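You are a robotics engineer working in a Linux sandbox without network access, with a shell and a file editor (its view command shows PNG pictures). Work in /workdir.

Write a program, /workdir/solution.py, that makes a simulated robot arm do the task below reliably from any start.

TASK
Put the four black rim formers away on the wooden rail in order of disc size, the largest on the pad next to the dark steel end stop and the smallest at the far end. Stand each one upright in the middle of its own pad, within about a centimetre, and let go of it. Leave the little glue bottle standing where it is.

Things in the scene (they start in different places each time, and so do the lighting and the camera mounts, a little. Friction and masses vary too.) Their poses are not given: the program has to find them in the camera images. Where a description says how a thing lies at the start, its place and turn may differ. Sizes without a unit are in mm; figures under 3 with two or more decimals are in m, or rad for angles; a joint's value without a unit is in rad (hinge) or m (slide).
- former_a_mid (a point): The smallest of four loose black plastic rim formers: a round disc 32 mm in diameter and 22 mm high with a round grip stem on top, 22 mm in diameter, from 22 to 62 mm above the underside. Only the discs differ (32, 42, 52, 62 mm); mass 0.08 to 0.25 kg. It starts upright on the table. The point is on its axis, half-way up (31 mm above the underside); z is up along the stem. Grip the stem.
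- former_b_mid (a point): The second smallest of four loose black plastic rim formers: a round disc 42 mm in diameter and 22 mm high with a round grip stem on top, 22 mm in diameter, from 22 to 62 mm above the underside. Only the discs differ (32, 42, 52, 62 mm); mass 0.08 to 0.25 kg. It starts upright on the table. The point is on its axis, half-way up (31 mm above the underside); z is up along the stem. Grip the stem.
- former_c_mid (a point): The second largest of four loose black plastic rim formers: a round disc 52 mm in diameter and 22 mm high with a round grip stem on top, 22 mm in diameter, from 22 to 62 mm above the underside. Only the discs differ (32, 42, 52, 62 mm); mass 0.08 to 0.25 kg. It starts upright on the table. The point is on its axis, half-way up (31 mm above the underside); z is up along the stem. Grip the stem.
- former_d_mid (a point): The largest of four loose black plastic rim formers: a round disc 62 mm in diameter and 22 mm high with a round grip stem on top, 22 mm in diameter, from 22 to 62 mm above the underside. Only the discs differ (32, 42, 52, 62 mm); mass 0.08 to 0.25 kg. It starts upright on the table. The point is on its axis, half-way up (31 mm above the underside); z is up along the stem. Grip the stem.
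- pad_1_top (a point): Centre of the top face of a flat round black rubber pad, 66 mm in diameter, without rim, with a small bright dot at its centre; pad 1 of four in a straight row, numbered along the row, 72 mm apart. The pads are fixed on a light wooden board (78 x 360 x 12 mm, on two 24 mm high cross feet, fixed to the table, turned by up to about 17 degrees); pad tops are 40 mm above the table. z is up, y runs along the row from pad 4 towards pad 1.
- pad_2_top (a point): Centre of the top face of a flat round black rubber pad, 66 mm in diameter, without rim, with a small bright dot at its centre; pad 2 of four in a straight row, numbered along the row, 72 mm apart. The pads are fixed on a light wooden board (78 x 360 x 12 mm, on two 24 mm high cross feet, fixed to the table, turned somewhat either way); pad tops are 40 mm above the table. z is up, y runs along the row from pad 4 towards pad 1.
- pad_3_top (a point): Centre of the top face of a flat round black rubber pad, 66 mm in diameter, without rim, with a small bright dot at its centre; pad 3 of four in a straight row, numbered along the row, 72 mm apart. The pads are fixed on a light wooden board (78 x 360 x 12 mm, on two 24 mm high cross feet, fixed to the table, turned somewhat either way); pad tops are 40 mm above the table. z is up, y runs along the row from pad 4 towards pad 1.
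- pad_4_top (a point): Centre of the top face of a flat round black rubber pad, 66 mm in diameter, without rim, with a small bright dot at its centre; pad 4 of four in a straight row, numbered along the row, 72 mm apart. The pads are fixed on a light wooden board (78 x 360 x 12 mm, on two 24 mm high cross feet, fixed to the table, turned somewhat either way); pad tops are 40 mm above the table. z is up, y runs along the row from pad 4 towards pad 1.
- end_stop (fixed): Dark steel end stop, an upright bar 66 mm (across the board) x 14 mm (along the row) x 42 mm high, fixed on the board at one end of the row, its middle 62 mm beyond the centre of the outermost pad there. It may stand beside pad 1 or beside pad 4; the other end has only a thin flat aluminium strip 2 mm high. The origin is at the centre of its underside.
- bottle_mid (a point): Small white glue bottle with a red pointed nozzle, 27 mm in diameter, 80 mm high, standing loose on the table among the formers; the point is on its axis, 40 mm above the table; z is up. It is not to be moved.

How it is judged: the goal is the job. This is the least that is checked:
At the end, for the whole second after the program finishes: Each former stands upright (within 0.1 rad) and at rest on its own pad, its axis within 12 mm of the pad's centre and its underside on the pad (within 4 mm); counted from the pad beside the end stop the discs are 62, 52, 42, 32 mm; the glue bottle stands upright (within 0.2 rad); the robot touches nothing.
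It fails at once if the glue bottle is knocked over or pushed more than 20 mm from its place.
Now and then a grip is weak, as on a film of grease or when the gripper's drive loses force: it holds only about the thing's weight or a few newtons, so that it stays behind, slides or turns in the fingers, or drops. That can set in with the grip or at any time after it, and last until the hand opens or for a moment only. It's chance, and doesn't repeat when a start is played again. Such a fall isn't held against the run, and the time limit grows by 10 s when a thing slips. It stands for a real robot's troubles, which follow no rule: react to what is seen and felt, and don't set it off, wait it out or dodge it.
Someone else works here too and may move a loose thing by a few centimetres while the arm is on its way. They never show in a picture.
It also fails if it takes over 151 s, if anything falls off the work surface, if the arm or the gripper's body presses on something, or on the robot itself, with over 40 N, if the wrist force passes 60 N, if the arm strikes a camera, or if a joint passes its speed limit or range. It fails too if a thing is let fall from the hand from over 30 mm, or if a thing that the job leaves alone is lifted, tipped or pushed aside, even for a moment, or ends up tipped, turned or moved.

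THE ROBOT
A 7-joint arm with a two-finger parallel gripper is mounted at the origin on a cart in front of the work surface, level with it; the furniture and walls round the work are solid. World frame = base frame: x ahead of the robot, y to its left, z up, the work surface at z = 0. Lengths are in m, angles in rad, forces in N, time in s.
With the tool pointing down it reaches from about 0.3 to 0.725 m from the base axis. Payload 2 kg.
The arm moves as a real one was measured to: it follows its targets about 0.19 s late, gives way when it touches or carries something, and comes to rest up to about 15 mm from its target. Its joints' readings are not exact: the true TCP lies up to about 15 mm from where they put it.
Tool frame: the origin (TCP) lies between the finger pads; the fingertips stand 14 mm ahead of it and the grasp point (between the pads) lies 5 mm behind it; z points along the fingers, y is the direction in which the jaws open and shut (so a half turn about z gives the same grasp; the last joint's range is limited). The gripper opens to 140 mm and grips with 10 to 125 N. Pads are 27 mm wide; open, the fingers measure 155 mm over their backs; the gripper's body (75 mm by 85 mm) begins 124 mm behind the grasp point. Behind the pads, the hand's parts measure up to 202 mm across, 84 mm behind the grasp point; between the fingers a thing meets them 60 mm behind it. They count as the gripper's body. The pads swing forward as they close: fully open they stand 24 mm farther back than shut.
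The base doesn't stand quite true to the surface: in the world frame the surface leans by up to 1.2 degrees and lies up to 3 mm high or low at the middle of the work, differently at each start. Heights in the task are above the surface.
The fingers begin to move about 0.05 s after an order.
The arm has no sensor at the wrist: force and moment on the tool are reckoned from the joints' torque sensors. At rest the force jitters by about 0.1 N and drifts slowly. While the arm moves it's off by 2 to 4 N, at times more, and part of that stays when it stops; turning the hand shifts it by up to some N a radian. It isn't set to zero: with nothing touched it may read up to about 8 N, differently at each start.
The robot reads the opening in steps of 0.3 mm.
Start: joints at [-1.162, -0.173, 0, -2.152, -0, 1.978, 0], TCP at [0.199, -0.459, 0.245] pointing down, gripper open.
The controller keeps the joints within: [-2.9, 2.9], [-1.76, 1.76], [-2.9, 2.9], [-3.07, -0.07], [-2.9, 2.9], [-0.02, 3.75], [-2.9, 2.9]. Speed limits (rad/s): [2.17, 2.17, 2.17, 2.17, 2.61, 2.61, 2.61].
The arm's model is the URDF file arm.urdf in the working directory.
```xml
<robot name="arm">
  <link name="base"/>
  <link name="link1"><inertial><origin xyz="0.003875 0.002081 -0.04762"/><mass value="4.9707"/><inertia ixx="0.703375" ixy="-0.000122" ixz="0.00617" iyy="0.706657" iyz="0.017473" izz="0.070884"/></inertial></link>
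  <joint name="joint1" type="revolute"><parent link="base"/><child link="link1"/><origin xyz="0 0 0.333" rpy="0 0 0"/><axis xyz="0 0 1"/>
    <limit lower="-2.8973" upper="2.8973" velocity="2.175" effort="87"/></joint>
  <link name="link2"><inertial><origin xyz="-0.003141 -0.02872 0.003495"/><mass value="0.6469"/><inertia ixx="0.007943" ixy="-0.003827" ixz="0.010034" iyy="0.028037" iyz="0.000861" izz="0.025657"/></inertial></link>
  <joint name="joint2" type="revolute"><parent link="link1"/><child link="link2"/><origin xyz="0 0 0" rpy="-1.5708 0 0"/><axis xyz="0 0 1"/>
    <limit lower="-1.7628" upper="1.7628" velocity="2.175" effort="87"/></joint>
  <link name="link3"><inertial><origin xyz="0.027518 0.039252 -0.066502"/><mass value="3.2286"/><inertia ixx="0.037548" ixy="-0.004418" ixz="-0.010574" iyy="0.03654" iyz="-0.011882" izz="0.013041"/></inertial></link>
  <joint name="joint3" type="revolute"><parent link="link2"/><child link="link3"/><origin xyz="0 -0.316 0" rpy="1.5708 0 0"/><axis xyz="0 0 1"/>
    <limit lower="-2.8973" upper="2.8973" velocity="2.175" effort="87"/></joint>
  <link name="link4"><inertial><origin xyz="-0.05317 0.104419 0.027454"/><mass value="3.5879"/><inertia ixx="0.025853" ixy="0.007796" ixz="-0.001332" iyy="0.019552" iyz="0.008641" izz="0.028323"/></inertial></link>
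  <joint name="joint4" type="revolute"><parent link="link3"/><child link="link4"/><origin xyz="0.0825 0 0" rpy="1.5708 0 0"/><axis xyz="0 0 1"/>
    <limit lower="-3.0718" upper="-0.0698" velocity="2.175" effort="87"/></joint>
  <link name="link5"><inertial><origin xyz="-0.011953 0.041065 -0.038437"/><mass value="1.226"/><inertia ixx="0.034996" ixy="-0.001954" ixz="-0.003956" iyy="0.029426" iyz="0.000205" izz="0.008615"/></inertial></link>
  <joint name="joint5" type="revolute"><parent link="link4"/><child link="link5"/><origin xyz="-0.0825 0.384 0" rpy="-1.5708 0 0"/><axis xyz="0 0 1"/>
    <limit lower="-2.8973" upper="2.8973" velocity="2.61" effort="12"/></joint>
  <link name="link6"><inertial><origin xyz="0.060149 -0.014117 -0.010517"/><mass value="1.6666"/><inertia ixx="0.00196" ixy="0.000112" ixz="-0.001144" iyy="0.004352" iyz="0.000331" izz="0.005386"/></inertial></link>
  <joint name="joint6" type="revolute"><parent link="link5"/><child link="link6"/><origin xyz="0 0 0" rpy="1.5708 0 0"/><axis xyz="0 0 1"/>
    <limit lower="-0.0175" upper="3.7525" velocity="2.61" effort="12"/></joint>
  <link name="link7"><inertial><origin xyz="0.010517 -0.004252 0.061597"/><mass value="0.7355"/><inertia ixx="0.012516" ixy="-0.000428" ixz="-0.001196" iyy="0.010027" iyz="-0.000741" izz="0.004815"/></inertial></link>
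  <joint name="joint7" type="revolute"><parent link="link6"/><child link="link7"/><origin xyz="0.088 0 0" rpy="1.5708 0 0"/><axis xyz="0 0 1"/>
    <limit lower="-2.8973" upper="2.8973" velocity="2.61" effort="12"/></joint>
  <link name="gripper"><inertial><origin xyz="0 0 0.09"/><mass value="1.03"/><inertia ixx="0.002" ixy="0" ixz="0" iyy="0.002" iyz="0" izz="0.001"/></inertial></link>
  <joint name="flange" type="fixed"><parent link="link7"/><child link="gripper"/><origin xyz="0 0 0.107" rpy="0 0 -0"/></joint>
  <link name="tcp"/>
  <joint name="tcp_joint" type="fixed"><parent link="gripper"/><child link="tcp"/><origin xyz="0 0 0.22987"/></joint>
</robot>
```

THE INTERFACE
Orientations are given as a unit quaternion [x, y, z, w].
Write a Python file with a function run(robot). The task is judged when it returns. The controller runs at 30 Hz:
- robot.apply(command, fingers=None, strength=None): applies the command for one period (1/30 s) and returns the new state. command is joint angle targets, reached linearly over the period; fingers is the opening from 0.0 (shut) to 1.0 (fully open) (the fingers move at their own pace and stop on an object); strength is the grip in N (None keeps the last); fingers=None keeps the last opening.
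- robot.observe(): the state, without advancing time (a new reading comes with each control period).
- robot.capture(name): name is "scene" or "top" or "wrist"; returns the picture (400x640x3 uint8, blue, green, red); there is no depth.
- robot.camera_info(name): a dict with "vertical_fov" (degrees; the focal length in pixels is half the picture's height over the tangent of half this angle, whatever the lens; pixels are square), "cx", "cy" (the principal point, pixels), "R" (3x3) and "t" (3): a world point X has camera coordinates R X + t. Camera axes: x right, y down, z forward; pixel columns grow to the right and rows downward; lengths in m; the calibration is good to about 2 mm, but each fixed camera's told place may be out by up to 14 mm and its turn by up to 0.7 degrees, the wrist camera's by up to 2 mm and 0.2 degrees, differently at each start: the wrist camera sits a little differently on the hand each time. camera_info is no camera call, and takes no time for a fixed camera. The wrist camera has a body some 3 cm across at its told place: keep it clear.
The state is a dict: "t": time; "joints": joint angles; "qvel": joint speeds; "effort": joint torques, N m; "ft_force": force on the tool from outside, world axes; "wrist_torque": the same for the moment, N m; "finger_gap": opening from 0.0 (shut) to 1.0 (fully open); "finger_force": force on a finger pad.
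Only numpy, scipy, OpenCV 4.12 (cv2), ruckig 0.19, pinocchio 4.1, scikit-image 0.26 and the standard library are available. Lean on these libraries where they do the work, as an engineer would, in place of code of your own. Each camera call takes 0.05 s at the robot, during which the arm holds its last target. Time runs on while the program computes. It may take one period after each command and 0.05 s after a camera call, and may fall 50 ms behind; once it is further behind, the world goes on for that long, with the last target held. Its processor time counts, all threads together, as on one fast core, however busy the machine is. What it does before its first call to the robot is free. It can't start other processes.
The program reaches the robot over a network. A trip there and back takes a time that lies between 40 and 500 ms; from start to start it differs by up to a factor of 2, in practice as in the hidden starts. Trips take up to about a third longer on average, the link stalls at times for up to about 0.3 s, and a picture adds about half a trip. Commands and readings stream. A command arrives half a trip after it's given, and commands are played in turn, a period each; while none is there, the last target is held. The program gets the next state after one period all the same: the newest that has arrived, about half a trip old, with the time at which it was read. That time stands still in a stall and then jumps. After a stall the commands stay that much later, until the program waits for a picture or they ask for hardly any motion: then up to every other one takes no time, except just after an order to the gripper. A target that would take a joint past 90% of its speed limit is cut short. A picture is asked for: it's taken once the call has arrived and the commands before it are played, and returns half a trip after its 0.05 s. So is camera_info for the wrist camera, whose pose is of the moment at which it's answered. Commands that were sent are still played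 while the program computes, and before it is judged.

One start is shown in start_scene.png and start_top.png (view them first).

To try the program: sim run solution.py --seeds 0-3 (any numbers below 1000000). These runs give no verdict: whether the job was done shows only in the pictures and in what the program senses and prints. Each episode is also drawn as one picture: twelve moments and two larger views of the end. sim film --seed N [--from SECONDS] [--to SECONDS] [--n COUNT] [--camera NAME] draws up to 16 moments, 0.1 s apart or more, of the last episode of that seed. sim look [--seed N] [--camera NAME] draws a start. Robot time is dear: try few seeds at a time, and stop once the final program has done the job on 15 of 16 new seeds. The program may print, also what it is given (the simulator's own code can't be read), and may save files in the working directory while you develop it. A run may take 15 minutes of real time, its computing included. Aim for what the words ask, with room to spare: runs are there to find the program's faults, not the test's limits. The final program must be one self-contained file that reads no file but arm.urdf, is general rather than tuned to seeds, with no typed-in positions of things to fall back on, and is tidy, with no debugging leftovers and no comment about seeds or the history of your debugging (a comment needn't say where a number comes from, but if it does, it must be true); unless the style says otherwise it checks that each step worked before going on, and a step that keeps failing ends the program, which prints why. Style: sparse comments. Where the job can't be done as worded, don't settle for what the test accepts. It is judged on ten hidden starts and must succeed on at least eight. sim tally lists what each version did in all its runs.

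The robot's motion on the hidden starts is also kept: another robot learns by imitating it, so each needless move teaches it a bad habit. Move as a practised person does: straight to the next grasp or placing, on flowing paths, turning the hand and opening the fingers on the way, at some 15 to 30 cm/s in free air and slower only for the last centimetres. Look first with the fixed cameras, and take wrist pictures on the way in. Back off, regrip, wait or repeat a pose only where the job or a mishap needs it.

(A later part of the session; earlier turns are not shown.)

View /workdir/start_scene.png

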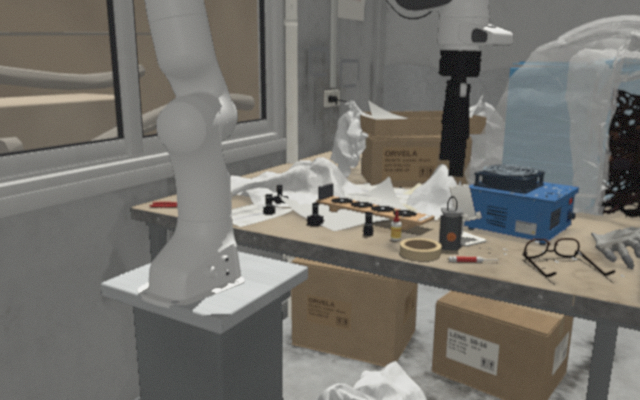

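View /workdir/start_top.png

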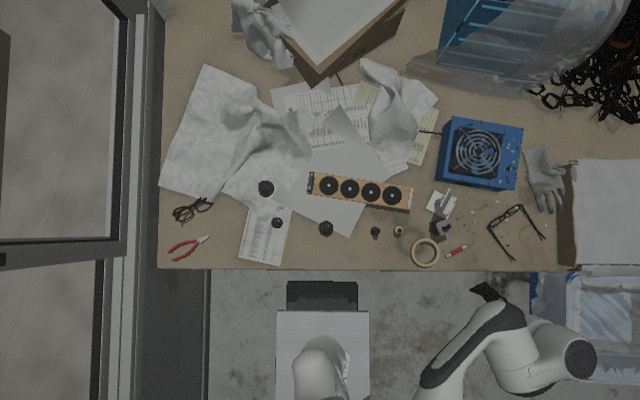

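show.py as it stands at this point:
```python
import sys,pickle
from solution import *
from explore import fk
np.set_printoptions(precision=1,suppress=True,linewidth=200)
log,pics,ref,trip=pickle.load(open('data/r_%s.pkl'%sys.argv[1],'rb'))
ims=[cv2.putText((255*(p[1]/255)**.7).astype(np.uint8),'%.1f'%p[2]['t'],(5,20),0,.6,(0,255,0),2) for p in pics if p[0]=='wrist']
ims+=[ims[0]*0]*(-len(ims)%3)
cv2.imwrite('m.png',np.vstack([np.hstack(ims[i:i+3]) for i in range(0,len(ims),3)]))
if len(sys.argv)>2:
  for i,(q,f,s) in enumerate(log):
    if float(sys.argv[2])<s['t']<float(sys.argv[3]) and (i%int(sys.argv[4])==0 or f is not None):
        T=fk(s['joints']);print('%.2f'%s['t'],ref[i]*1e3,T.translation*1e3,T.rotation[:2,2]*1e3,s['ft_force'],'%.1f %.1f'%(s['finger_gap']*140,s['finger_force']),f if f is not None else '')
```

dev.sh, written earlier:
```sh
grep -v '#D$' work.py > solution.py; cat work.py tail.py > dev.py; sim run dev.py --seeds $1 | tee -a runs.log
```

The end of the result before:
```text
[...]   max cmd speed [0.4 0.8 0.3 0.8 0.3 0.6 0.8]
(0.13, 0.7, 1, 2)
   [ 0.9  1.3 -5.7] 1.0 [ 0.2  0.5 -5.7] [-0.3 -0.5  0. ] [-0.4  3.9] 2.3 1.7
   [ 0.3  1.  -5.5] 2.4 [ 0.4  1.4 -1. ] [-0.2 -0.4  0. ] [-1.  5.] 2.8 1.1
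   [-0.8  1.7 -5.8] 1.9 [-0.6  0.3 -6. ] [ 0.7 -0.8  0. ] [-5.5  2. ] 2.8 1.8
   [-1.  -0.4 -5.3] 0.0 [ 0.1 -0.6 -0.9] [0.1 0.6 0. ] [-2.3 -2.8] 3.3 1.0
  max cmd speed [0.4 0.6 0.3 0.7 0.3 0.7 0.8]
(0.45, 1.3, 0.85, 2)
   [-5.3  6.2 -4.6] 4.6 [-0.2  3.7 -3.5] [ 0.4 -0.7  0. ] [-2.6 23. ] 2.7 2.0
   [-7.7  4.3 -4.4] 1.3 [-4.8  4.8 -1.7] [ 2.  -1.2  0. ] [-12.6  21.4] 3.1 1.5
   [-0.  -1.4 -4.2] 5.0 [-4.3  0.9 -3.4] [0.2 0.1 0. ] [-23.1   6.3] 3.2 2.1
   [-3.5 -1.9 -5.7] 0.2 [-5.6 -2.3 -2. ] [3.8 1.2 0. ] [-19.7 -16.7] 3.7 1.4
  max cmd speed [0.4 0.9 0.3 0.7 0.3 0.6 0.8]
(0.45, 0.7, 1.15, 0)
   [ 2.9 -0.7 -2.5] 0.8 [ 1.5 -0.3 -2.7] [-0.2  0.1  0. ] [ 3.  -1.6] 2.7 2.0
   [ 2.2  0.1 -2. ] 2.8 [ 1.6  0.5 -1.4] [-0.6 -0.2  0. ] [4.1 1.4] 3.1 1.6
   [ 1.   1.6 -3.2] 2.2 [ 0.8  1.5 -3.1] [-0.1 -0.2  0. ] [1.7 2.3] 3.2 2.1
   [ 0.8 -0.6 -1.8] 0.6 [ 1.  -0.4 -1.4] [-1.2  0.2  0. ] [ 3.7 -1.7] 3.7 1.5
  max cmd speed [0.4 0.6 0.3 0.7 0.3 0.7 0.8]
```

```bash
cd /workdir; bash dev.sh 27; bash dev.sh 23
```

```text
seed 27: ran (46.1 s, 0.61 s of it while the program computed)
  peaks (forces smoothed over 0.04 s; joint_speed as a share of its limit): {'wrist_N': 9.4, 'joint_speed': 0.44}; upsets: ['former_d was moved 32 mm at 3.4 s']
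  printed:
    rail [ 0.5645 -0.0084  0.0387] 1.443 [1 2 3]
    found [ 0.5907  0.2558 -0.    ] Former(size=0, base=array([ 0.5629,  0.2895, -0.001 ]), axis=array([0., 0., 1.]), score=0.805281400680542, buried=True)
    sizes 0 [0.24 0.25 0.19 0.33]
    grip 0.021119999999999996 [ 0.6776  0.3372 46.0226] [0.0594 0.0527 0.    ]
    rail [ 0.5658 -0.0121  0.0449] 1.45 [1 2 3]
    held [([0.0, -1.1, -0.0], 0.73), ([1.5, -0.2, 5.0], 0.73), ([2.9, 0.5, 10.0], 0.73), ([4.3, 1.1, 15.0], 0.74), ([5.7, 1.7, 20.0], 0.76), ([7.1, 2.4, 25.0], 0.76)]
    down True [ 0.7195  1.8308 -9.7641] [ -0.       0.     -15.3732] [ 0.1066 -1.5929  0.    ] [-0.9528 -0.3887  7.4079]
    rail [ 0.5658 -0.0121  0.0449] 1.45 []
    found [0.4708 0.0411 0.0016] Former(size=1, base=array([0.4716, 0.043 , 0.0016]), axis=array([0., 0., 1.]), score=0.9820297360420227, buried=False)
    sizes 1 [0.96 0.38 0.18]
    grip 0.02013 [-0.2444  2.1381 46.2114] [-0.7823 -0.2413  0.    ]
    rail [ 0.5656 -0.0108  0.0461] 1.448 [2 3]
      on pad 0 0.87 [-0.5777  3.168 ]
    held [([-2.2, -1.1, 0.0], 0.76), ([-1.0, -0.5, 5.0], 0.77), ([0.3, 0.1, 10.0], 0.78), ([1.6, 0.5, 15.0], 0.79), ([2.9, 1.1, 20.0], 0.8), ([4.2, 1.7, 25.0], 0.81)]
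    down True [ 0.2388  1.3916 -4.2568] [ 0.     -0.     -9.4952] [-0.3606 -2.6392  0.    ] [-2.608  -0.1471  4.881 ]
    rail [ 0.5647 -0.0148  0.0426] 1.451 [2 3]
    found [ 0.4544 -0.2341  0.0014] Former(size=2, base=array([ 0.4528, -0.2392,  0.0014]), axis=array([0., 0., 1.]), score=0.9779179096221924, buried=False)
    sizes 2 [0.81 0.26]
    grip 0.021119999999999996 [ 0.2425 -1.9343 45.8527] [-0.2082  1.2058  0.    ]
    The grip has gone weak: setting the former down to take it anew.
    down True [ 0.5732 -0.4346 44.7491] [ 0.1935 -0.024  48.9366] [-0.1069  0.619   0.    ] [ 0.1585 -1.2325  2.1445]
    rail [ 0.5652 -0.0152  0.0417] 1.45 [2 3]
    found [ 0.4544 -0.2383  0.0014] Former(size=2, base=array([ 0.4531, -0.2393,  0.0014]), axis=array([0., 0., 1.]), score=0.9233705401420593, buried=False)
    sizes 2 [0.94 0.49]
    grip 0.019799999999999998 [ 0.3456 -1.4011 45.9204] [-0.966  0.488  0.   ]
    rail [ 0.5659 -0.0091  0.0461] 1.448 [3]
      on pad 0 1.0 [-0.7232  3.0176]
      on pad 1 0.88 [-2.718   2.4344]
    held [([-1.4, -1.4, 0.0], 0.74), ([-0.1, -0.9, 5.0], 0.76), ([1.2, -0.2, 10.0], 0.76), ([2.5, 0.3, 15.0], 0.77), ([3.9, 0.9, 20.0], 0.76), ([5.2, 1.4, 24.9], 0.76)]
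    down True [-0.0581  1.5446  0.0503] [-0.     -0.     -8.2479] [ 0.3702 -2.5974  0.    ] [-1.8965  0.51    5.2439]
    rail [ 0.5659 -0.0091  0.0461] 1.448 []
    found [ 0.4684 -0.0397  0.0019] Former(size=3, base=array([ 0.4683, -0.0408,  0.002 ]), axis=array([0., 0., 1.]), score=0.9339417219161987, buried=False)
    sizes 3 [0.62]
    grip 0.019799999999999998 [-0.2629  0.8149 46.3026] [-0.7805  1.3277  0.    ]
    rail [ 0.5659 -0.0091  0.0461] 1.448 []
      on pad 0 0.93 [-0.8598  4.7954]
      on pad 1 0.99 [-2.8035  3.7906]
      on pad 2 0.89 [-1.1706  3.5709]
    held [([-0.9, -1.3, 0.0], 0.74), ([0.4, -0.7, 5.0], 0.76), ([1.7, -0.1, 10.0], 0.76), ([3.1, 0.6, 15.0], 0.77), ([4.4, 1.3, 20.0], 0.78), ([5.8, 1.9, 24.9], 0.79)]
    down True [-0.1759  1.3689 -1.3063] [ 0.    -0.    -7.449] [ 0.379  -1.9698  0.    ] [-1.8671 -0.3092  5.5486]
      on pad 0 0.92 [-0.218   3.9044]
      on pad 1 0.98 [-2.4531  3.0041]
      on pad 2 0.91 [-0.4535  3.0193]
      on pad 3 1.0 [-0.3276  1.2709]
    All four formers stand on their pads.
    key 15897 trip 0.1
seed 27 drawn, picture: /workdir/pics/film_7_27.png
1 run
seed 23: ran (71.97 s, 3.92 s of it while the program computed)
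  peaks (forces smoothed over 0.04 s; joint_speed as a share of its limit): {'wrist_N': 8.01, 'joint_speed': 0.55}
  printed:
    rail [ 0.617 -0.039  0.04 ] -1.811 []
    found [ 0.4586 -0.1551 -0.    ] None
    rail [ 0.617 -0.039  0.04 ] -1.811 []
    found [ 0.4586 -0.1551 -0.    ] None
    rail [ 0.617 -0.039  0.04 ] -1.811 []
    found [ 0.4586 -0.1551 -0.    ] None
    rail [ 0.6299 -0.0446  0.0481] -1.811 [0 1 2 3]
    found [ 0.4582 -0.155  -0.    ] Former(size=0, base=array([ 0.4886, -0.1008,  0.0073]), axis=array([0., 0., 1.]), score=0.4807744026184082, buried=True)
    sizes 0 [0.   0.   0.   0.45]
    grip 0.02376 [ 0.0028  1.0157 45.9985] [-1.3644 -1.8543  0.    ]
    rail [ 0.6287 -0.0373  0.0511] -1.817 [1 2 3]
    held [([7.6, 1.0, -0.0], 0.16), ([9.5, 1.9, 4.9], 0.16), ([-10.3, -3.5, 10.1], 0.17), ([-8.8, -6.1, 15.1], 0.18), ([-7.2, -8.8, 20.1], 0.21), ([-6.4, -9.0, 25.1], 0.21)]
    down True [ 0.1097  0.0529 -4.2802] [ 0.     -0.0001 -8.7843] [ 0.1488 -0.9791  0.    ] [-1.2041  0.8625  6.9281]
    rail [ 0.6294 -0.0416  0.0405] -1.822 [2 3]
    found [ 0.5887 -0.3254  0.    ] Former(size=1, base=array([ 0.5812, -0.3201,  0.006 ]), axis=array([0., 0., 1.]), score=0.9836663007736206, buried=False)
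    sizes 1 [0.93 0.29 0.05]
    grip 0.02013 [-0.2245 -0.4779 46.4106] [-0.1207  1.0234  0.    ]
    rail [ 0.6291 -0.0396  0.0499] -1.818 [0 2 3]
      on pad 0 0.26 [ 0.1765 12.3676]
    The 62 mm former is not in the middle of its pad.
    held [([-1.0, 0.2, 0.0], 0.71), ([0.4, 0.8, 5.0], 0.73), ([1.7, 1.5, 10.0], 0.75), ([3.0, 2.1, 15.0], 0.74), ([4.4, 2.7, 20.0], 0.75), ([5.7, 3.3, 24.9], 0.75)]
    down True [ 3.4267  0.5781 18.809 ] [ 0.0001  0.0091 13.7916] [ 0.3354 -1.2263  0.    ] [-0.1253  0.3028  5.0571]
    rail [ 0.6299 -0.0388  0.0507] -1.822 [0 1 2 3]
    lying Former(size=0, base=array([ 0.4988, -0.0228,  0.0462]), axis=array([-0.6434, -0.6213, -0.4472]), score=0.4074346423149109, buried=False) Former(size=0, base=array([0.6565, 0.0673, 0.0499]), axis=array([0., 0., 1.]), score=0.5334810614585876, buried=False)
    found [0.6555 0.0651 0.0499] Former(size=0, base=array([0.6565, 0.0673, 0.0499]), axis=array([0., 0., 1.]), score=0.5334810614585876, buried=False)
    rail [ 0.6291 -0.0396  0.0499] -1.818 []
    found [0.5348 0.0302 0.0092] Former(size=2, base=array([0.5327, 0.0307, 0.0092]), axis=array([0., 0., 1.]), score=0.9196865558624268, buried=False)
    sizes 2 [0.64 0.14]
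    grip 0.019799999999999998 [-0.0403  1.4199 46.0313] [-0.6796  0.3625  0.    ]
    rail [ 0.6291 -0.0407  0.05  ] -1.816 [1 3]
      on pad 0 0.25 [-2.8818  4.1139]
    The 62 mm former is not in the middle of its pad.
      on pad 1 0.22 [ 1.942  11.7782]
    The 52 mm former is not in the middle of its pad.
    held [([-1.9, -0.2, 0.0], 0.76), ([-0.7, 0.3, 5.0], 0.76), ([0.6, 0.9, 10.0], 0.77), ([1.9, 1.4, 15.0], 0.76), ([3.2, 2.0, 20.0], 0.77), ([4.5, 2.6, 25.0], 0.79)]
    down True [ 0.0639 -0.5152  0.836 ] [-0.0001  0.0001 -4.9634] [0.2543 1.498  0.    ] [-2.2553  1.9509  5.3069]
    rail [ 0.6301 -0.0387  0.0514] -1.823 [0 1 3]
    found [0.6553 0.064  0.05  ] Former(size=0, base=array([0.6561, 0.0656, 0.05  ]), axis=array([0., 0., 1.]), score=0.49147331714630127, buried=False)
    rail [ 0.6303 -0.0409  0.0495] -1.821 [0 1 3]
    found [ 0.6378 -0.0058  0.05  ] Former(size=1, base=array([ 0.4663, -0.0583,  0.0085]), axis=array([0., 0., 1.]), score=0.9062592387199402, buried=False)
    rail [ 0.6291 -0.0407  0.05  ] -1.816 []
    found [ 0.4663 -0.0583  0.0085] Former(size=1, base=array([ 0.4649, -0.0591,  0.0085]), axis=array([0., 0., 1.]), score=0.9216576814651489, buried=False)
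    sizes 1 [0.17 0.88]
    grip 0.019799999999999998 [-0.6206 -0.4978 45.7182] [-0.2446  3.298   0.    ]
    The former has slipped out of the hand.
    rail [ 0.6305 -0.0422  0.05  ] -1.816 [0]
    found [ 0.466  -0.0606  0.0085] Former(size=1, base=array([ 0.4652, -0.0598,  0.0085]), axis=array([0., 0., 1.]), score=0.9530315399169922, buried=False)
    sizes 1 [0.   0.89]
    grip 0.021119999999999996 [-0.6056 -0.787  45.3305] [-0.2961  2.0487  0.    ]
    rail [ 0.6289 -0.0396  0.0507] -1.817 [0 3]
      on pad 0 0.29 [-1.8647 11.6999]
    The 62 mm former is not in the middle of its pad.
      on pad 2 0.85 [-0.069  -0.4235]
    held [([-3.9, -0.6, 0.0], 0.76), ([-2.6, 0.0, 5.0], 0.77), ([-1.4, 0.6, 10.0], 0.79), ([-0.1, 1.2, 15.0], 0.8), ([1.2, 1.8, 20.0], 0.81), ([2.5, 2.4, 25.0], 0.83)]
    down True [ 0.0303  0.8521 -1.1418] [ 0.     -0.0001 -6.1863] [ 0.2187 -1.7943  0.    ] [-1.2407 -0.3193  6.0077]
    rail [ 0.6302 -0.0387  0.0513] -1.822 [0 3]
    found [0.6553 0.0652 0.0507] None
    rail [ 0.6307 -0.0391  0.0509] -1.823 [0 3]
    found [0.6553 0.0652 0.0507] None
    rail [ 0.6245 -0.0497  0.0507] -1.817 [3]
    lying Former(size=0, base=array([ 0.4026, -0.4249,  0.0418]), axis=array([ 0.6434,  0.6213, -0.4472]), score=0.3036235570907593, buried=False) Former(size=0, base=array([ 0.4243, -0.3882,  0.0045]), axis=array([0., 0., 1.]), score=0.3933730721473694, buried=True)
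    found [ 0.3823 -0.3289 -0.    ] None
    rail [ 0.6239 -0.052   0.0507] -1.817 [3]
    lying Former(size=0, base=array([ 0.4398, -0.3948,  0.0419]), axis=array([ 0.3351, -0.8293, -0.4472]), score=0.3024596571922302, buried=False) Former(size=0, base=array([ 0.4324, -0.3861,  0.0046]), axis=array([0., 0., 1.]), score=0.29485735297203064, buried=True)
    found [ 0.3823 -0.3289 -0.    ] None
    Stopped: not all of the formers are to be seen
    key 14017 trip 0.075
seed 23 drawn, picture: /workdir/pics/film_8_23.png
1 run
```

```bash
cd /workdir; python show.py 14017; python - <<'E'
import cv2,pickle
m=cv2.imread('m.png');cv2.imwrite('m.png',m[:1200])
l,p,_,_=pickle.load(open('data/r_14017.pkl','rb'));cv2.imwrite('m2.png',cv2.resize(p[0][1][110:290,180:480],None,fx=4,fy=4,interpolation=cv2.INTER_CUBIC))
E
python show.py 15897 21 27 2 | cut -c1-120; python show.py 14017;  python -c "
import cv2;m=cv2.imread('m.png');cv2.imwrite('m.png',m[:1200])"
```

View /workdir/m.png

View /workdir/m2.png

```text
21.05 [561.1 -46.6 117.2] [560.  -45.8  85.1] [-7.1 13.7] [-2.6  2.7  1.8] 62.0 0.0 
21.13 [561.  -46.8 131.1] [560.4 -45.4  85.9] [-5.8 13.4] [-3.1  2.5  0.3] 62.0 0.0 
21.19 [560.5 -47.8 144.9] [561.  -45.3  88.2] [-3.3 12.8] [-2.8  1.7 -1. ] 62.0 0.0 
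21.27 [559.4 -50.1 156.4] [561.3 -45.4  94.4] [-2.3 11.6] [-3.2  3.  -0.6] 62.0 0.0 
21.32 [557.5 -54.  165.1] [561.5 -45.7 100.8] [-2.2 10.6] [-2.9  2.4 -2.4] 62.0 0.0 
21.39 [554.9 -59.4 171.1] [561.7 -46.2 113.6] [-2.3  8.6] [-1.4  3.4 -1.6] 62.0 0.0 
21.45 [551.3 -66.9 175. ] [562.  -46.9 125.5] [-2.2  6.8] [-1.4  3.8 -1. ] 62.0 0.0 
21.52 [546.5 -76.7 176.7] [561.8 -48.6 140.7] [-2.2  4.3] [-0.5  5.2  0.1] 62.0 0.0 
21.57 [540.6 -88.9 176.4] [561.1 -50.7 149.5] [-2.1  2.6] [ 0.3  5.1 -0.2] 62.0 0.0 
21.63 [ 533.7 -103.2  174.1] [559.6 -54.1 158. ] [-2.2  0.9] [ 0.9  6.2 -0.3] 62.0 0.0 
21.73 [ 526.2 -118.6  170.3] [555.9 -61.7 167.4] [-2.5 -1.5] [ 0.5  6.8 -0.7] 62.0 0.0 
21.78 [ 518.6 -134.2  165.6] [552.9 -68.5 171.5] [-2.6 -2.8] [ 0.8  7.  -1. ] 62.0 0.0 
21.87 [ 511.1 -149.7  160.4] [547.3 -81.4 174.2] [-1.8 -4.5] [ 1.   6.2 -0.4] 62.0 0.0 
21.93 [ 503.6 -165.1  154.9] [540.4 -94.3 173.7] [-4.2 -5.2] [-1.4  5.1  1.6] 62.0 0.0 
21.99 [ 496.3 -180.3  149.1] [ 534.2 -107.1  171.6] [-4.8 -5.7] [-2.3  5.2  1.3] 62.0 0.0 
22.07 [ 489.4 -194.6  143.5] [ 526.  -124.6  167.3] [-4.5 -6.2] [-1.   5.6  1.9] 62.0 0.0 
22.12 [ 483.3 -207.   138.4] [ 520.4 -136.5  163.7] [-4.3 -6.4] [-1.1  4.5  1.6] 62.0 0.0 
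22.18 [ 478.4 -217.2  134.3] [ 513.8 -150.1  159.1] [-4.4 -6.4] [-0.5  4.1  1.7] 62.0 0.0 
22.25 [ 474.6 -225.1  131. ] [ 505.4 -167.6  152.7] [-4.4 -6.4] [-0.4  4.8  0.4] 62.0 0.0 
22.32 [ 471.8 -230.8  128.6] [ 496.9 -184.5  146.5] [-4.  -6.6] [0.7 4.2 1.6] 62.0 0.0 
22.39 [ 470.2 -234.1  127.2] [ 489.9 -198.4  141.3] [-3.7 -6.9] [-1.6  2.8  2. ] 62.0 0.0 
22.47 [ 469.5 -235.6  126.6] [ 483.1 -211.9  136.1] [-3.6 -7.3] [-1.2  2.7  0.9] 62.0 0.0 
22.52 [ 469.3 -235.9  126.4] [ 479.4 -219.3  133.1] [-3.8 -7.6] [-0.9  3.1 -0.5] 62.0 0.0 
22.57 [ 469.3 -235.9  126.4] [ 476.2 -225.5  130.5] [-4.  -7.8] [-1.7  3.7 -0.8] 62.0 0.0 
22.66 [ 469.3 -235.9  126.4] [ 472.1 -233.6  127.1] [-4.5 -8.2] [-1.4  4.  -0.7] 62.0 0.0 
22.71 [ 469.3 -235.9  126.4] [ 470.7 -236.2  125.9] [-4.8 -8.3] [-2.4  3.9 -0.5] 62.0 0.0 
23.13 [ 469.2 -235.9  126.3] [ 469.4 -238.5  125.2] [-5.4 -8.1] [-1.4  4.9 -0.6] 62.0 0.0 
23.20 [ 468.6 -236.1  125.7] [ 469.4 -238.5  125.2] [-5.4 -8.1] [-1.4  4.8 -0.6] 62.0 0.0 
23.27 [ 466.6 -236.4  123.8] [ 469.4 -238.5  125.2] [-5.4 -8.1] [-1.5  4.9 -0.6] 62.0 0.0 
23.34 [ 462.8 -237.   120.1] [ 469.4 -238.5  125.2] [-5.4 -8.1] [-1.4  5.  -0.6] 62.0 0.0 
23.41 [ 458.  -237.8  115.1] [ 469.4 -238.5  125.2] [-5.4 -8.1] [-1.5  5.1 -0.5] 62.0 0.0 
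23.48 [ 454.4 -238.4  108.5] [ 469.3 -238.5  125.1] [-5.6 -8. ] [-1.   5.4 -0. ] 62.0 0.0 
23.54 [ 453.4 -238.6  100.1] [ 468.2 -238.6  124.1] [-6.7 -7.5] [-0.7  4.7  0.6] 62.0 0.0 
23.61 [ 453.2 -238.6   90.6] [ 465.9 -238.9  121.3] [-7.2 -7.1] [-0.7  4.1  0.3] 62.0 0.0 
23.65 [ 453.2 -238.6   81.7] [ 463.7 -239.3  118.8] [-7.3 -6.8] [-0.1  3.2 -0.3] 62.0 0.0 
23.74 [ 453.2 -238.6   74.2] [ 457.5 -240.   111.4] [-7.1 -6.5] [-0.8  3.5 -0.4] 62.0 0.0 
23.80 [ 453.2 -238.6   68.1] [ 455.  -240.5  105.4] [-6.  -7.4] [-1.1  3.4 -0. ] 62.0 0.0 
23.88 [ 453.2 -238.6   63.2] [ 453.8 -240.7   95.1] [-4.9 -8.3] [-1.1  3.6  1.1] 62.0 0.0 
23.94 [ 453.2 -238.6   59.1] [ 453.5 -240.6   87.4] [-4.4 -8. ] [-1.1  3.1  1.1] 62.0 0.0 
24.01 [ 453.2 -238.6   55.7] [ 453.5 -240.5   79.1] [-4.  -7.7] [-2.3  2.7  1.9] 62.0 0.0 
24.07 [ 453.2 -238.6   52.8] [ 453.4 -240.4   72.1] [-3.8 -7.5] [-3.9  4.   2. ] 62.0 0.0 
24.14 [ 453.2 -238.6   50.3] [ 453.4 -240.5   66.1] [-4.  -7.5] [-4.1  3.9  2.7] 62.0 0.0 
24.22 [ 453.2 -238.6   48.7] [ 453.3 -240.5   60.6] [-4.3 -7.7] [-3.   3.5  2.4] 62.0 0.0 
24.28 [ 453.2 -238.6   48. ] [ 453.1 -240.5   56.6] [-4.6 -8. ] [-2.5  4.   2.6] 62.0 0.0 
24.34 [ 453.2 -238.6   47.9] [ 453.1 -240.5   53.7] [-4.9 -8.4] [-2.1  4.1  2.9] 62.0 0.0 
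24.41 [ 453.2 -238.6   47.9] [ 453.  -240.5   50.8] [-5.2 -8.8] [-1.6  3.7  2. ] 62.0 0.0 0.0
24.48 [ 453.2 -238.6   47.9] [ 453.  -240.4   48.3] [-5.4 -9.2] [-1.   3.8  1.7] 62.0 0.0 
24.54 [ 453.2 -238.6   47.9] [ 453.  -240.3   47.1] [-5.6 -9.3] [-1.1  3.4  1.3] 62.0 0.0 
24.62 [ 453.2 -238.6   47.9] [ 453.  -240.1   46.8] [-5.9 -9.2] [-1.3  3.5  1.9] 62.0 0.0 
24.68 [ 453.2 -238.6   47.9] [ 453.  -240.1   46.8] [-5.9 -9.2] [-1.4  3.6  1.6] 54.1 0.0 
24.73 [ 453.2 -238.6   47.9] [ 453.  -240.2   46.8] [-5.9 -9.2] [-1.3  3.6  1.8] 43.9 0.0 
24.82 [ 453.2 -238.6   47.9] [ 453.  -240.1   46.8] [-5.8 -9. ] [-5.8  3.6 11.2] 21.1 12.3 
24.88 [ 453.2 -238.6   48.1] [ 453.3 -240.2   47.3] [-4.8 -9.2] [-1.8  2.9  0.2] 19.8 39.0 
24.93 [ 453.2 -238.6   49. ] [ 453.2 -240.2   47.1] [-5.1 -9. ] [-1.7  3.8  1.1] 19.8 39.1 
24.98 [ 453.2 -238.6   51.8] [ 453.2 -240.2   47.1] [-5.1 -9. ] [-1.4  3.7  2.1] 19.8 39.2 
25.08 [ 453.2 -238.6   57.1] [ 453.2 -240.1   47.1] [-5.  -8.9] [-1.2  3.9  0.7] 20.8 20.4 
25.15 [ 453.2 -238.6   65.2] [ 453.1 -240.2   47.1] [-5.1 -8.8] [-1.3  4.2  1.1] 21.4 9.6 
25.21 [ 453.2 -238.6   75.9] [ 453.1 -240.2   47.1] [-5.1 -8.7] [-1.2  4.1  1.2] 21.4 9.1 
25.28 [ 453.3 -238.4   87.8] [ 453.  -240.2   47.5] [-5.1 -8.6] [-0.7  4.   0.4] 21.4 8.9 
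25.35 [ 453.4 -238.2   95.7] [ 452.7 -240.    49.6] [-5.5 -7.9] [-1.3  4.3 -0.8] 21.4 8.5 
25.41 [ 453.4 -238.1   99. ] [ 452.4 -239.8   53.7] [-6.  -6.7] [-1.7  4.3 -1.3] 21.4 7.8 
25.46 [ 453.4 -238.1   99. ] [ 452.3 -239.6   59.1] [-6.1 -5.5] [-1.6  3.7 -1.6] 21.4 6.8 
25.55 [ 453.4 -238.1   98.6] [ 452.8 -239.1   73.4] [-5.4 -3.1] [-1.5  3.  -0.8] 21.1 5.7 
25.60 [ 453.4 -238.1   96.9] [ 453.2 -238.9   81.7] [-4.5 -1.9] [-0.9  4.2  1.5] 10.6 0.0 
25.66 [ 453.4 -238.1   96.2] [ 453.7 -238.6   89.1] [-3.6 -1.1] [-1.1  2.8  2.1] 0.3 0.0 
25.72 [ 453.4 -238.1   96.2] [ 454.  -238.4   93.5] [-2.8 -0.7] [-1.6  2.2  1.5] 0.0 0.0 0.44285714285714284
25.82 [ 453.4 -238.1   96.2] [ 454.6 -238.5   94.9] [-0.7 -1.5] [-1.5  1.8 -0.5] 0.0 0.0 
25.88 [ 453.4 -238.1   96.2] [ 454.6 -238.4   94.7] [-1.  -1.3] [-1.3  1.5 -0.1] 0.0 0.0 
25.94 [ 453.4 -238.1   96.2] [ 454.4 -238.3   94.1] [-1.8 -1. ] [-0.9  1.7 -0.8] 0.0 0.0 
25.98 [ 453.4 -238.1   96.2] [ 454.4 -238.3   94.1] [-1.8 -1. ] [-1.1  1.7  0.2] 0.0 0.0 0.44285714285714284
26.01 [ 453.4 -238.1   96.3] [ 454.4 -238.3   94.1] [-1.7 -1. ] [-1.3  1.6  0.3] 5.9 0.0 
26.06 [ 453.4 -238.1   97.2] [ 454.4 -238.3   94.1] [-1.8 -0.9] [-1.   1.2  0.4] 18.1 0.0 
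26.14 [ 453.4 -238.1  100. ] [ 454.4 -238.4   94.1] [-1.8 -0.9] [-1.1  1.2  0.6] 38.9 0.0 
26.22 [ 453.4 -238.1  105.4] [ 454.4 -238.4   94.1] [-1.7 -0.9] [-1.1  1.3  0.7] 57.8 0.0 
26.28 [ 453.4 -238.1  113.4] [ 454.3 -238.4   94.1] [-1.7 -0.9] [-1.4  1.4  0.4] 62.0 0.0 
26.34 [ 453.7 -238.2  124. ] [ 454.3 -238.4   94.1] [-1.7 -0.9] [-1.6  1.4  0.2] 62.0 0.0 
26.40 [ 454.5 -238.3  135.5] [ 454.4 -238.5   94.5] [-1.3 -1. ] [-1.9  1.4 -0.3] 62.0 0.0 
26.45 [ 456.5 -238.5  145.7] [ 454.2 -238.4   95.9] [-1.3 -0.7] [-1.7  1.2 -1.1] 62.0 0.0 
26.52 [ 460.1 -239.   153.2] [ 454.  -238.1  100.8] [-1.7  0.4] [-2.6  1.6 -2.3] 62.0 0.0 
26.60 [ 465.7 -239.7  158. ] [ 454.1 -237.8  109.3] [-1.5  1.6] [-2.2  3.  -2.2] 62.0 0.0 
26.67 [ 472.5 -240.5  160.4] [ 454.7 -237.6  119.6] [-0.9  2.8] [-0.6  3.3 -2.2] 62.0 0.0 
26.73 [ 478.6 -241.3  161.2] [ 456.  -237.4  130.8] [-0.1  3.8] [-1.9  2.8 -1.2] 62.0 0.0 
26.82 [ 482.3 -241.8  161.4] [ 459.4 -237.5  143. ] [0.7 4.2] [-2.   2.6  0.9] 62.0 0.0 
26.88 [ 483.8 -242.   161.4] [ 463.2 -238.   149.3] [1.2 3.8] [-3.1  2.4  0.1] 62.0 0.0 
26.94 [ 484.2 -242.   161.4] [ 468.8 -238.7  154.5] [1.8 2.8] [-2.4  3.6  0.8] 62.0 0.0
```

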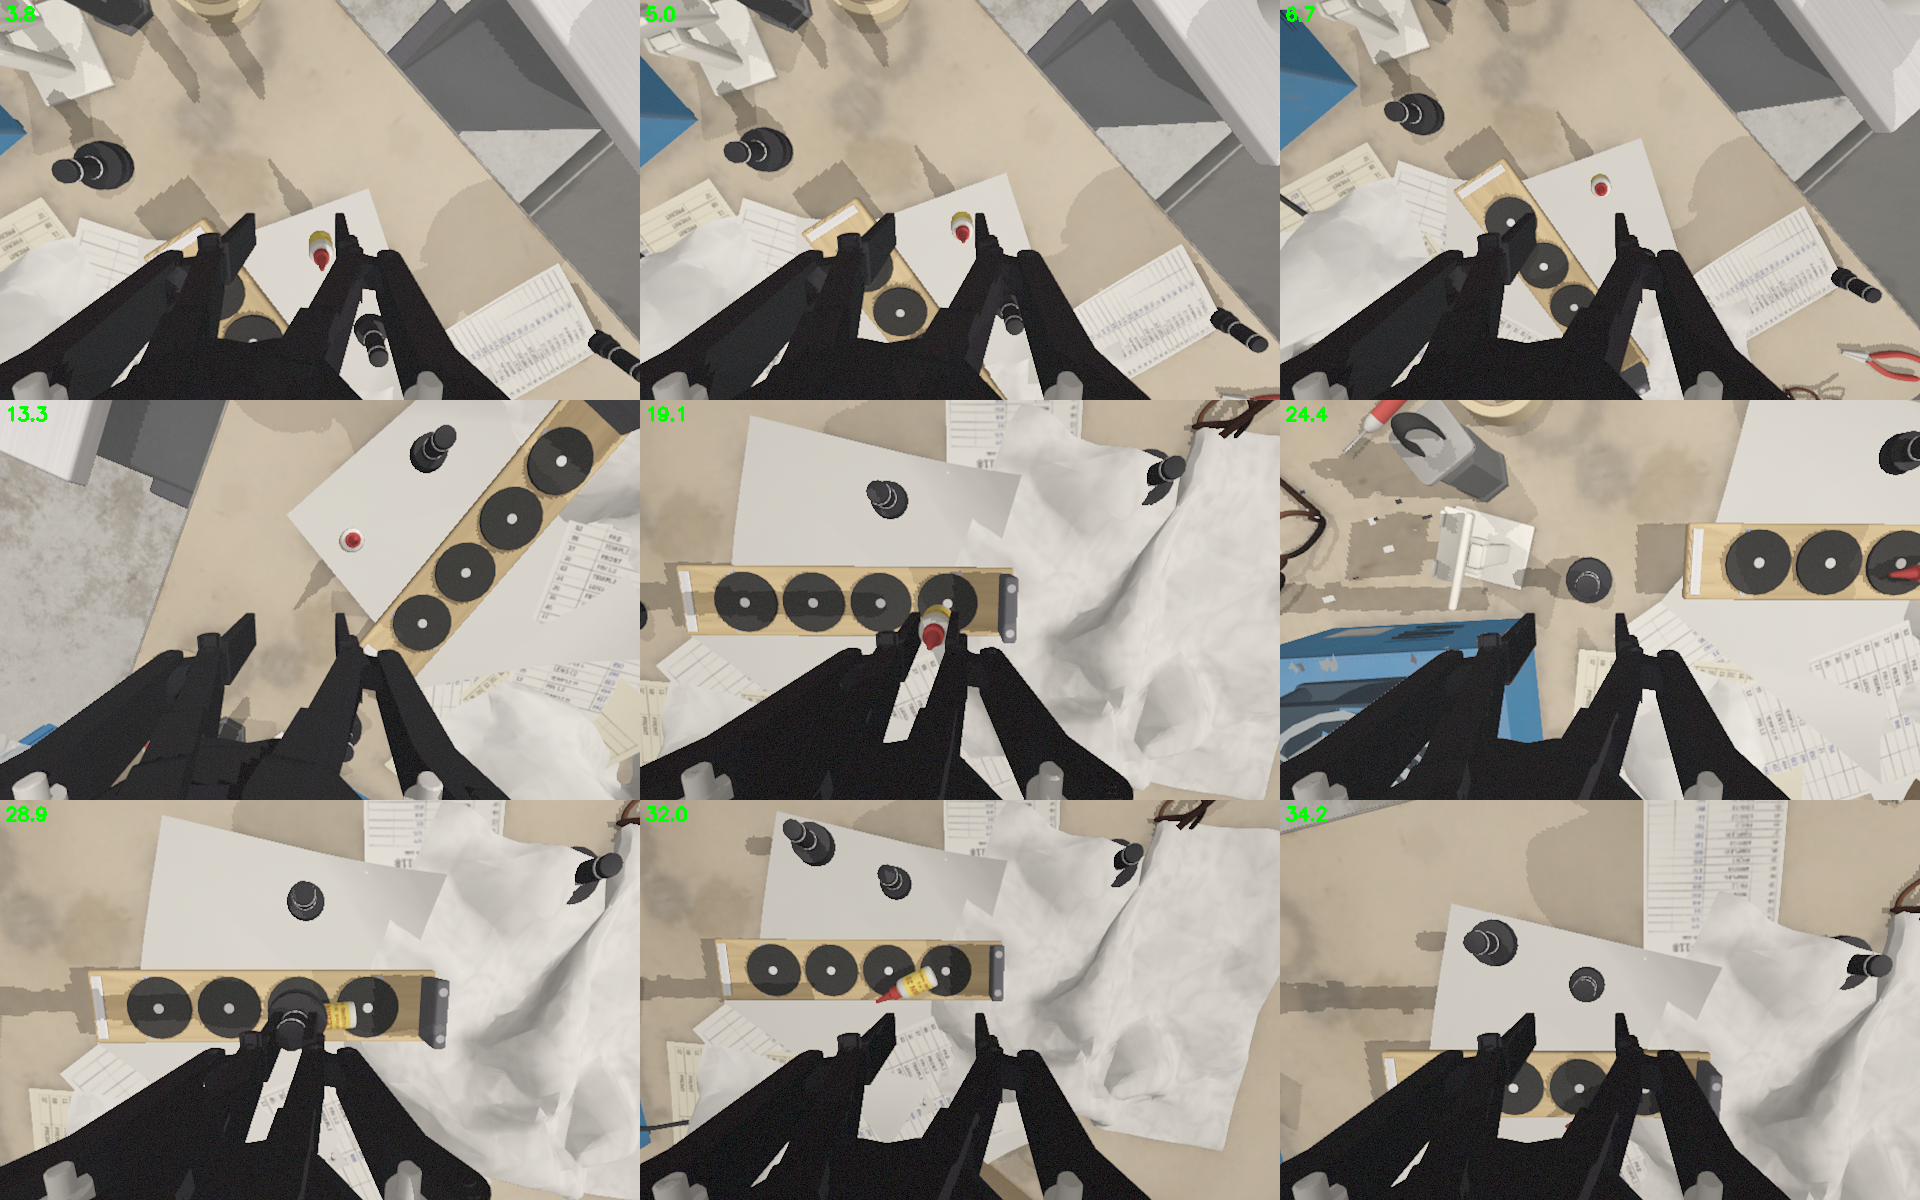

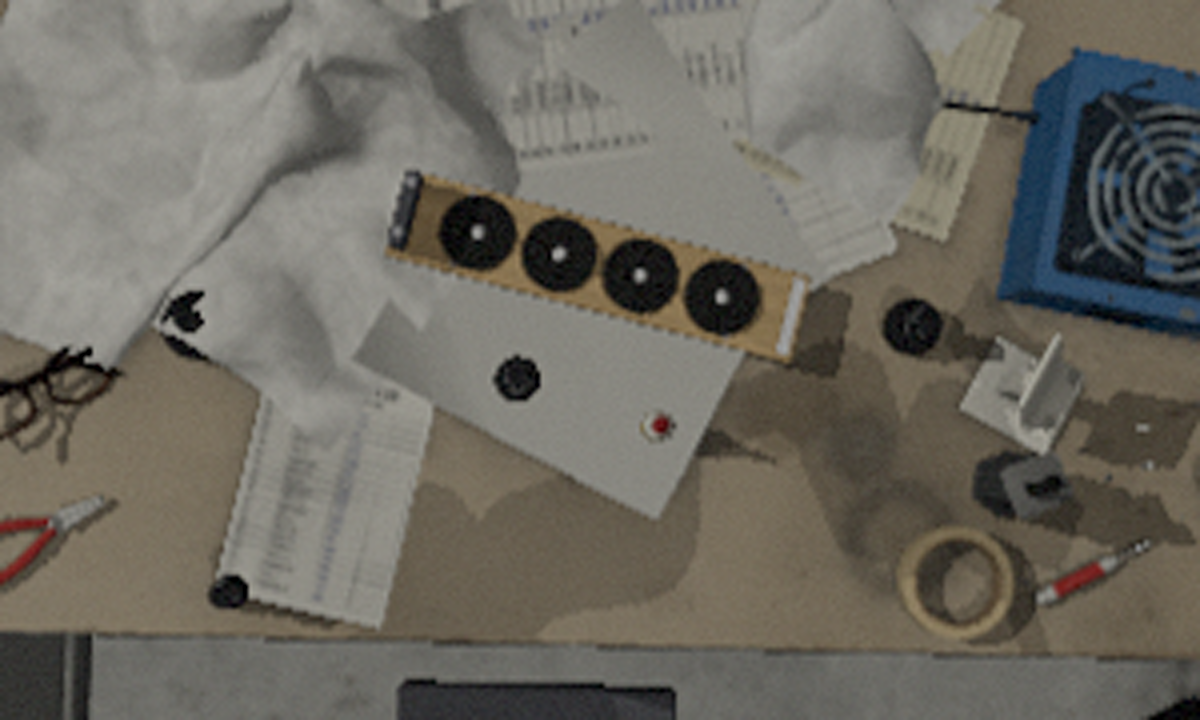

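```bash
cd /workdir; for i in $(seq 40 109); do p=$(sim look --seed $i --camera top | awk '{print $2}'); mv $p tops/t$i.png; done
cat > t6.py <<'E'
from work import *
import pickle,glob
info=pickle.load(open('data/p_504394.pkl','rb'))['top'][1]
rows=[]
for f in sorted(glob.glob('tops/*')):
    v=View(cv2.imread(f),info,camera_pose(info));rail=find_rail(v);B=red_spots(v)
    pl=[p for p in dark_places(v) if not rail.covers(p,.012) and all(flat_distance(p,o)>.025 for o in B)][:12]
    pp=v.project(rail.pad(range(4))[:,None]+.02*circle(n=12));black=np.median(v.at(v.log,pp))
    col=np.log(cv2.blur(v.image.astype(np.float32),(3,3))+10);tint=col[...,2]-col[...,0];t0=np.median(v.at(tint,pp))
    along, across = heading(rail.angle), heading(rail.angle + np.pi / 2)
    bar = np.array([a * along + b * across for a in (-0.003, 0, 0.003) for b in np.linspace(-0.025, 0.025, 11)])
    ne,fa=(v.at(v.log, v.project(rail.centre + s * (1.5 * PITCH + STOP_OFFSET) * along + 0.015 * UP + bar)).mean() for s in(-1,1))
    nb=sum(abs(b[1])<.37 for b in B)
    if fa-ne<.5 or nb!=1: print(f,'stop',fa-ne,'bottles',nb)
    for k,p in enumerate(pl):
        fits=[match(v,Former(s,p,UP),.012,0) for s in range(4)]+[match(v,Former(3,p,UP,buried=True),.016,0)]
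        px=v.project(p+DISC_H*UP+np.vstack([.004*circle(n=6),.009*circle(n=12)]));lv=v.at(v.log,px);dk=lv<=np.median(lv)
        rows.append((f,p,k,max(x.score for x in fits[:4]),fits[4].score,isolation(v,p),lv[dk].mean()-black,v.at(tint,px)[dk].mean()-t0,cv2.getRectSubPix(v.image,(32,32),tuple(v.project(p+.03*UP)))))
pickle.dump(rows,open('data/rows.pkl','wb'))
E
python t6.py
cat > t7.py <<'E'
import pickle,numpy as np,cv2,itertools
rows=pickle.load(open('data/rows.pkl','rb'))
def merit(r): return r[3]+r[5]-3*max(r[6]-.3,0)-4*max(abs(r[7])-.06,0)
out=[]
for f,g in itertools.groupby(rows,lambda r:r[0]):
    g=sorted(g,key=merit,reverse=True);out.append((merit(g[3])-merit(g[4]) if len(g)>4 else 9,f,g))
out.sort(key=lambda o:o[0]);T=[]
for d,f,g in out[:24]:
    print(f,round(d,2),[(r[1][:2].round(2).tolist(),np.round(r[3:8],2).tolist()) for r in g[3:5]])
    T.append(np.hstack([cv2.resize(r[8],(96,96),interpolation=cv2.INTER_CUBIC) for r in g[:6]]+[np.zeros((96,20,3),np.uint8)]))
cv2.imwrite('m.png',np.vstack([np.hstack(T[i:i+3]) for i in range(0,24,3)]))
A=np.array([r[3:8] for o in out for r in o[2][:4]]);print(np.percentile(A,[0,1,50,99,100],axis=0).round(2))
E
python t7.py
```

View /workdir/m.png

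```text
tops/t100.png stop 0.46385622 bottles 1
tops/t106.png stop 0.43908644 bottles 1
tops/t12.png stop 0.4938717 bottles 1
tops/t20.png stop 0.49273062 bottles 1
tops/t21.png stop 0.49903393 bottles 1
tops/t35.png stop 0.4038658 bottles 1
tops/t54.png stop 0.49600267 bottles 1
tops/t63.png stop 0.4276471 bottles 1
tops/t69.png stop 0.44947195 bottles 1
tops/t70.png stop 0.48588848 bottles 1
tops/t75.png stop 0.43254614 bottles 1
tops/t81.png stop 0.41937494 bottles 1
tops/t82.png stop 0.45672417 bottles 1
tops/t92.png stop 0.36691952 bottles 1
tops/t94.png stop 0.31088734 bottles 1
tops/u6.png stop 0.49813938 bottles 1
tops/t23.png 0.04 [([0.6, 0.36], [0.73, 0.79, 0.53, -0.07, -0.07]), ([0.45, -0.38], [0.56, 0.81, 0.64, 0.03, 0.01])]
tops/t95.png 0.19 [([0.46, -0.4], [0.66, 0.86, 0.35, -0.45, -0.04]), ([0.5, 0.02], [1.0, 0.02, 0.78, 0.62, -0.04])]
tops/t46.png 0.24 [([0.48, -0.06], [1.0, 0.33, 0.9, 0.7, 0.05]), ([0.46, -0.38], [0.48, 0.56, 0.27, 0.14, 0.13])]
tops/t109.png 0.3 [([0.52, -0.06], [1.0, 0.97, 0.98, 0.66, -0.02]), ([0.43, -0.41], [0.61, 0.89, 0.0, -0.22, 0.02])]
tops/u7.png 0.33 [([0.48, 0.1], [1.0, 0.05, 0.84, 0.5, -0.04]), ([0.47, -0.38], [0.52, 1.0, 0.38, -0.27, -0.05])]
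tops/t105.png 0.35 [([0.47, 0.05], [1.0, 0.46, 0.81, 0.57, -0.02]), ([0.48, -0.41], [0.53, 0.85, 0.12, -0.28, -0.02])]
tops/u5.png 0.37 [([0.51, 0.16], [0.87, 0.67, 0.86, 0.49, -0.05]), ([0.45, -0.35], [0.65, 0.87, 0.14, -0.63, -0.0])]
tops/t96.png 0.4 [([0.6, 0.3], [0.49, 1.0, 0.92, 0.02, -0.03]), ([0.45, -0.39], [0.45, 0.91, 0.57, -0.24, 0.03])]
tops/t45.png 0.4 [([0.41, -0.17], [1.0, 0.44, 0.74, -0.28, -0.1]), ([0.45, -0.4], [0.46, 0.69, 0.73, -0.13, -0.01])]
tops/t98.png 0.4 [([0.5, 0.23], [0.74, 0.59, 0.76, 0.12, -0.03]), ([0.54, -0.38], [0.41, 0.87, 0.69, 0.15, 0.05])]
tops/t11.png 0.41 [([0.44, -0.02], [1.0, 0.51, 0.64, 0.05, -0.01]), ([0.43, -0.41], [0.42, 0.68, 0.81, -0.09, 0.04])]
tops/t49.png 0.43 [([0.45, -0.29], [0.65, 0.37, 0.43, -0.21, 0.03]), ([0.43, -0.37], [0.41, 0.59, 0.23, -0.32, 0.04])]
tops/t24.png 0.46 [([0.53, -0.02], [0.97, 0.82, 0.98, 0.65, 0.02]), ([0.28, 0.12], [0.42, 0.48, 0.0, 0.21, -0.05])]
tops/t78.png 0.51 [([0.46, 0.12], [1.0, 0.29, 0.76, 0.49, -0.02]), ([0.44, -0.35], [0.63, 0.78, 0.1, -0.63, -0.07])]
tops/t60.png 0.53 [([0.45, -0.23], [1.0, 0.32, 0.72, -0.21, -0.03]), ([0.45, -0.42], [0.46, 0.84, 0.74, -0.44, -0.05])]
tops/t64.png 0.54 [([0.48, 0.05], [0.99, 0.39, 0.83, 0.51, -0.05]), ([0.43, -0.42], [0.65, 0.8, 0.0, -0.48, -0.04])]
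tops/t25.png 0.57 [([0.58, 0.36], [0.63, 0.65, 0.59, 0.02, -0.04]), ([0.44, -0.34], [0.5, 0.52, 0.16, -0.2, -0.01])]
tops/t90.png 0.62 [([0.48, -0.08], [0.98, 0.07, 0.46, -0.18, 0.02]), ([0.45, -0.39], [0.5, 0.74, 0.3, -0.42, 0.04])]
tops/t21.png 0.65 [([0.5, 0.08], [0.99, 0.94, 0.7, 0.06, -0.02]), ([0.42, -0.38], [0.44, 0.9, 0.61, -0.74, -0.0])]
tops/t27.png 0.66 [([0.61, 0.31], [0.51, 1.0, 0.95, 0.02, -0.06]), ([0.46, -0.38], [0.53, 0.91, 0.28, -0.26, -0.05])]
tops/t74.png 0.68 [([0.49, -0.27], [1.0, 0.88, 0.59, -0.13, -0.07]), ([0.46, -0.42], [0.49, 0.83, 0.39, -0.31, -0.02])]
tops/t14.png 0.7 [([0.42, -0.09], [0.96, 0.75, 0.56, 0.36, -0.06]), ([0.46, -0.41], [0.59, 0.91, 0.04, -0.01, -0.03])]
tops/t48.png 0.72 [([0.48, 0.21], [0.81, 0.7, 0.88, -0.02, -0.1]), ([0.45, -0.4], [0.49, 0.83, 0.33, -0.17, -0.06])]
tops/t76.png 0.73 [([0.57, 0.33], [0.84, 0.58, 0.78, -0.1, -0.08]), ([0.47, -0.41], [0.49, 0.79, 0.33, -0.24, -0.03])]
[[ 0.47 -0.12  0.35 -0.84 -0.11]
 [ 0.55 -0.03  0.52 -0.44 -0.1 ]
 [ 1.    0.58  0.88  0.04 -0.03]
 [ 1.    1.    0.99  0.56  0.04]
 [ 1.    1.    0.99  0.7   0.08]]
```

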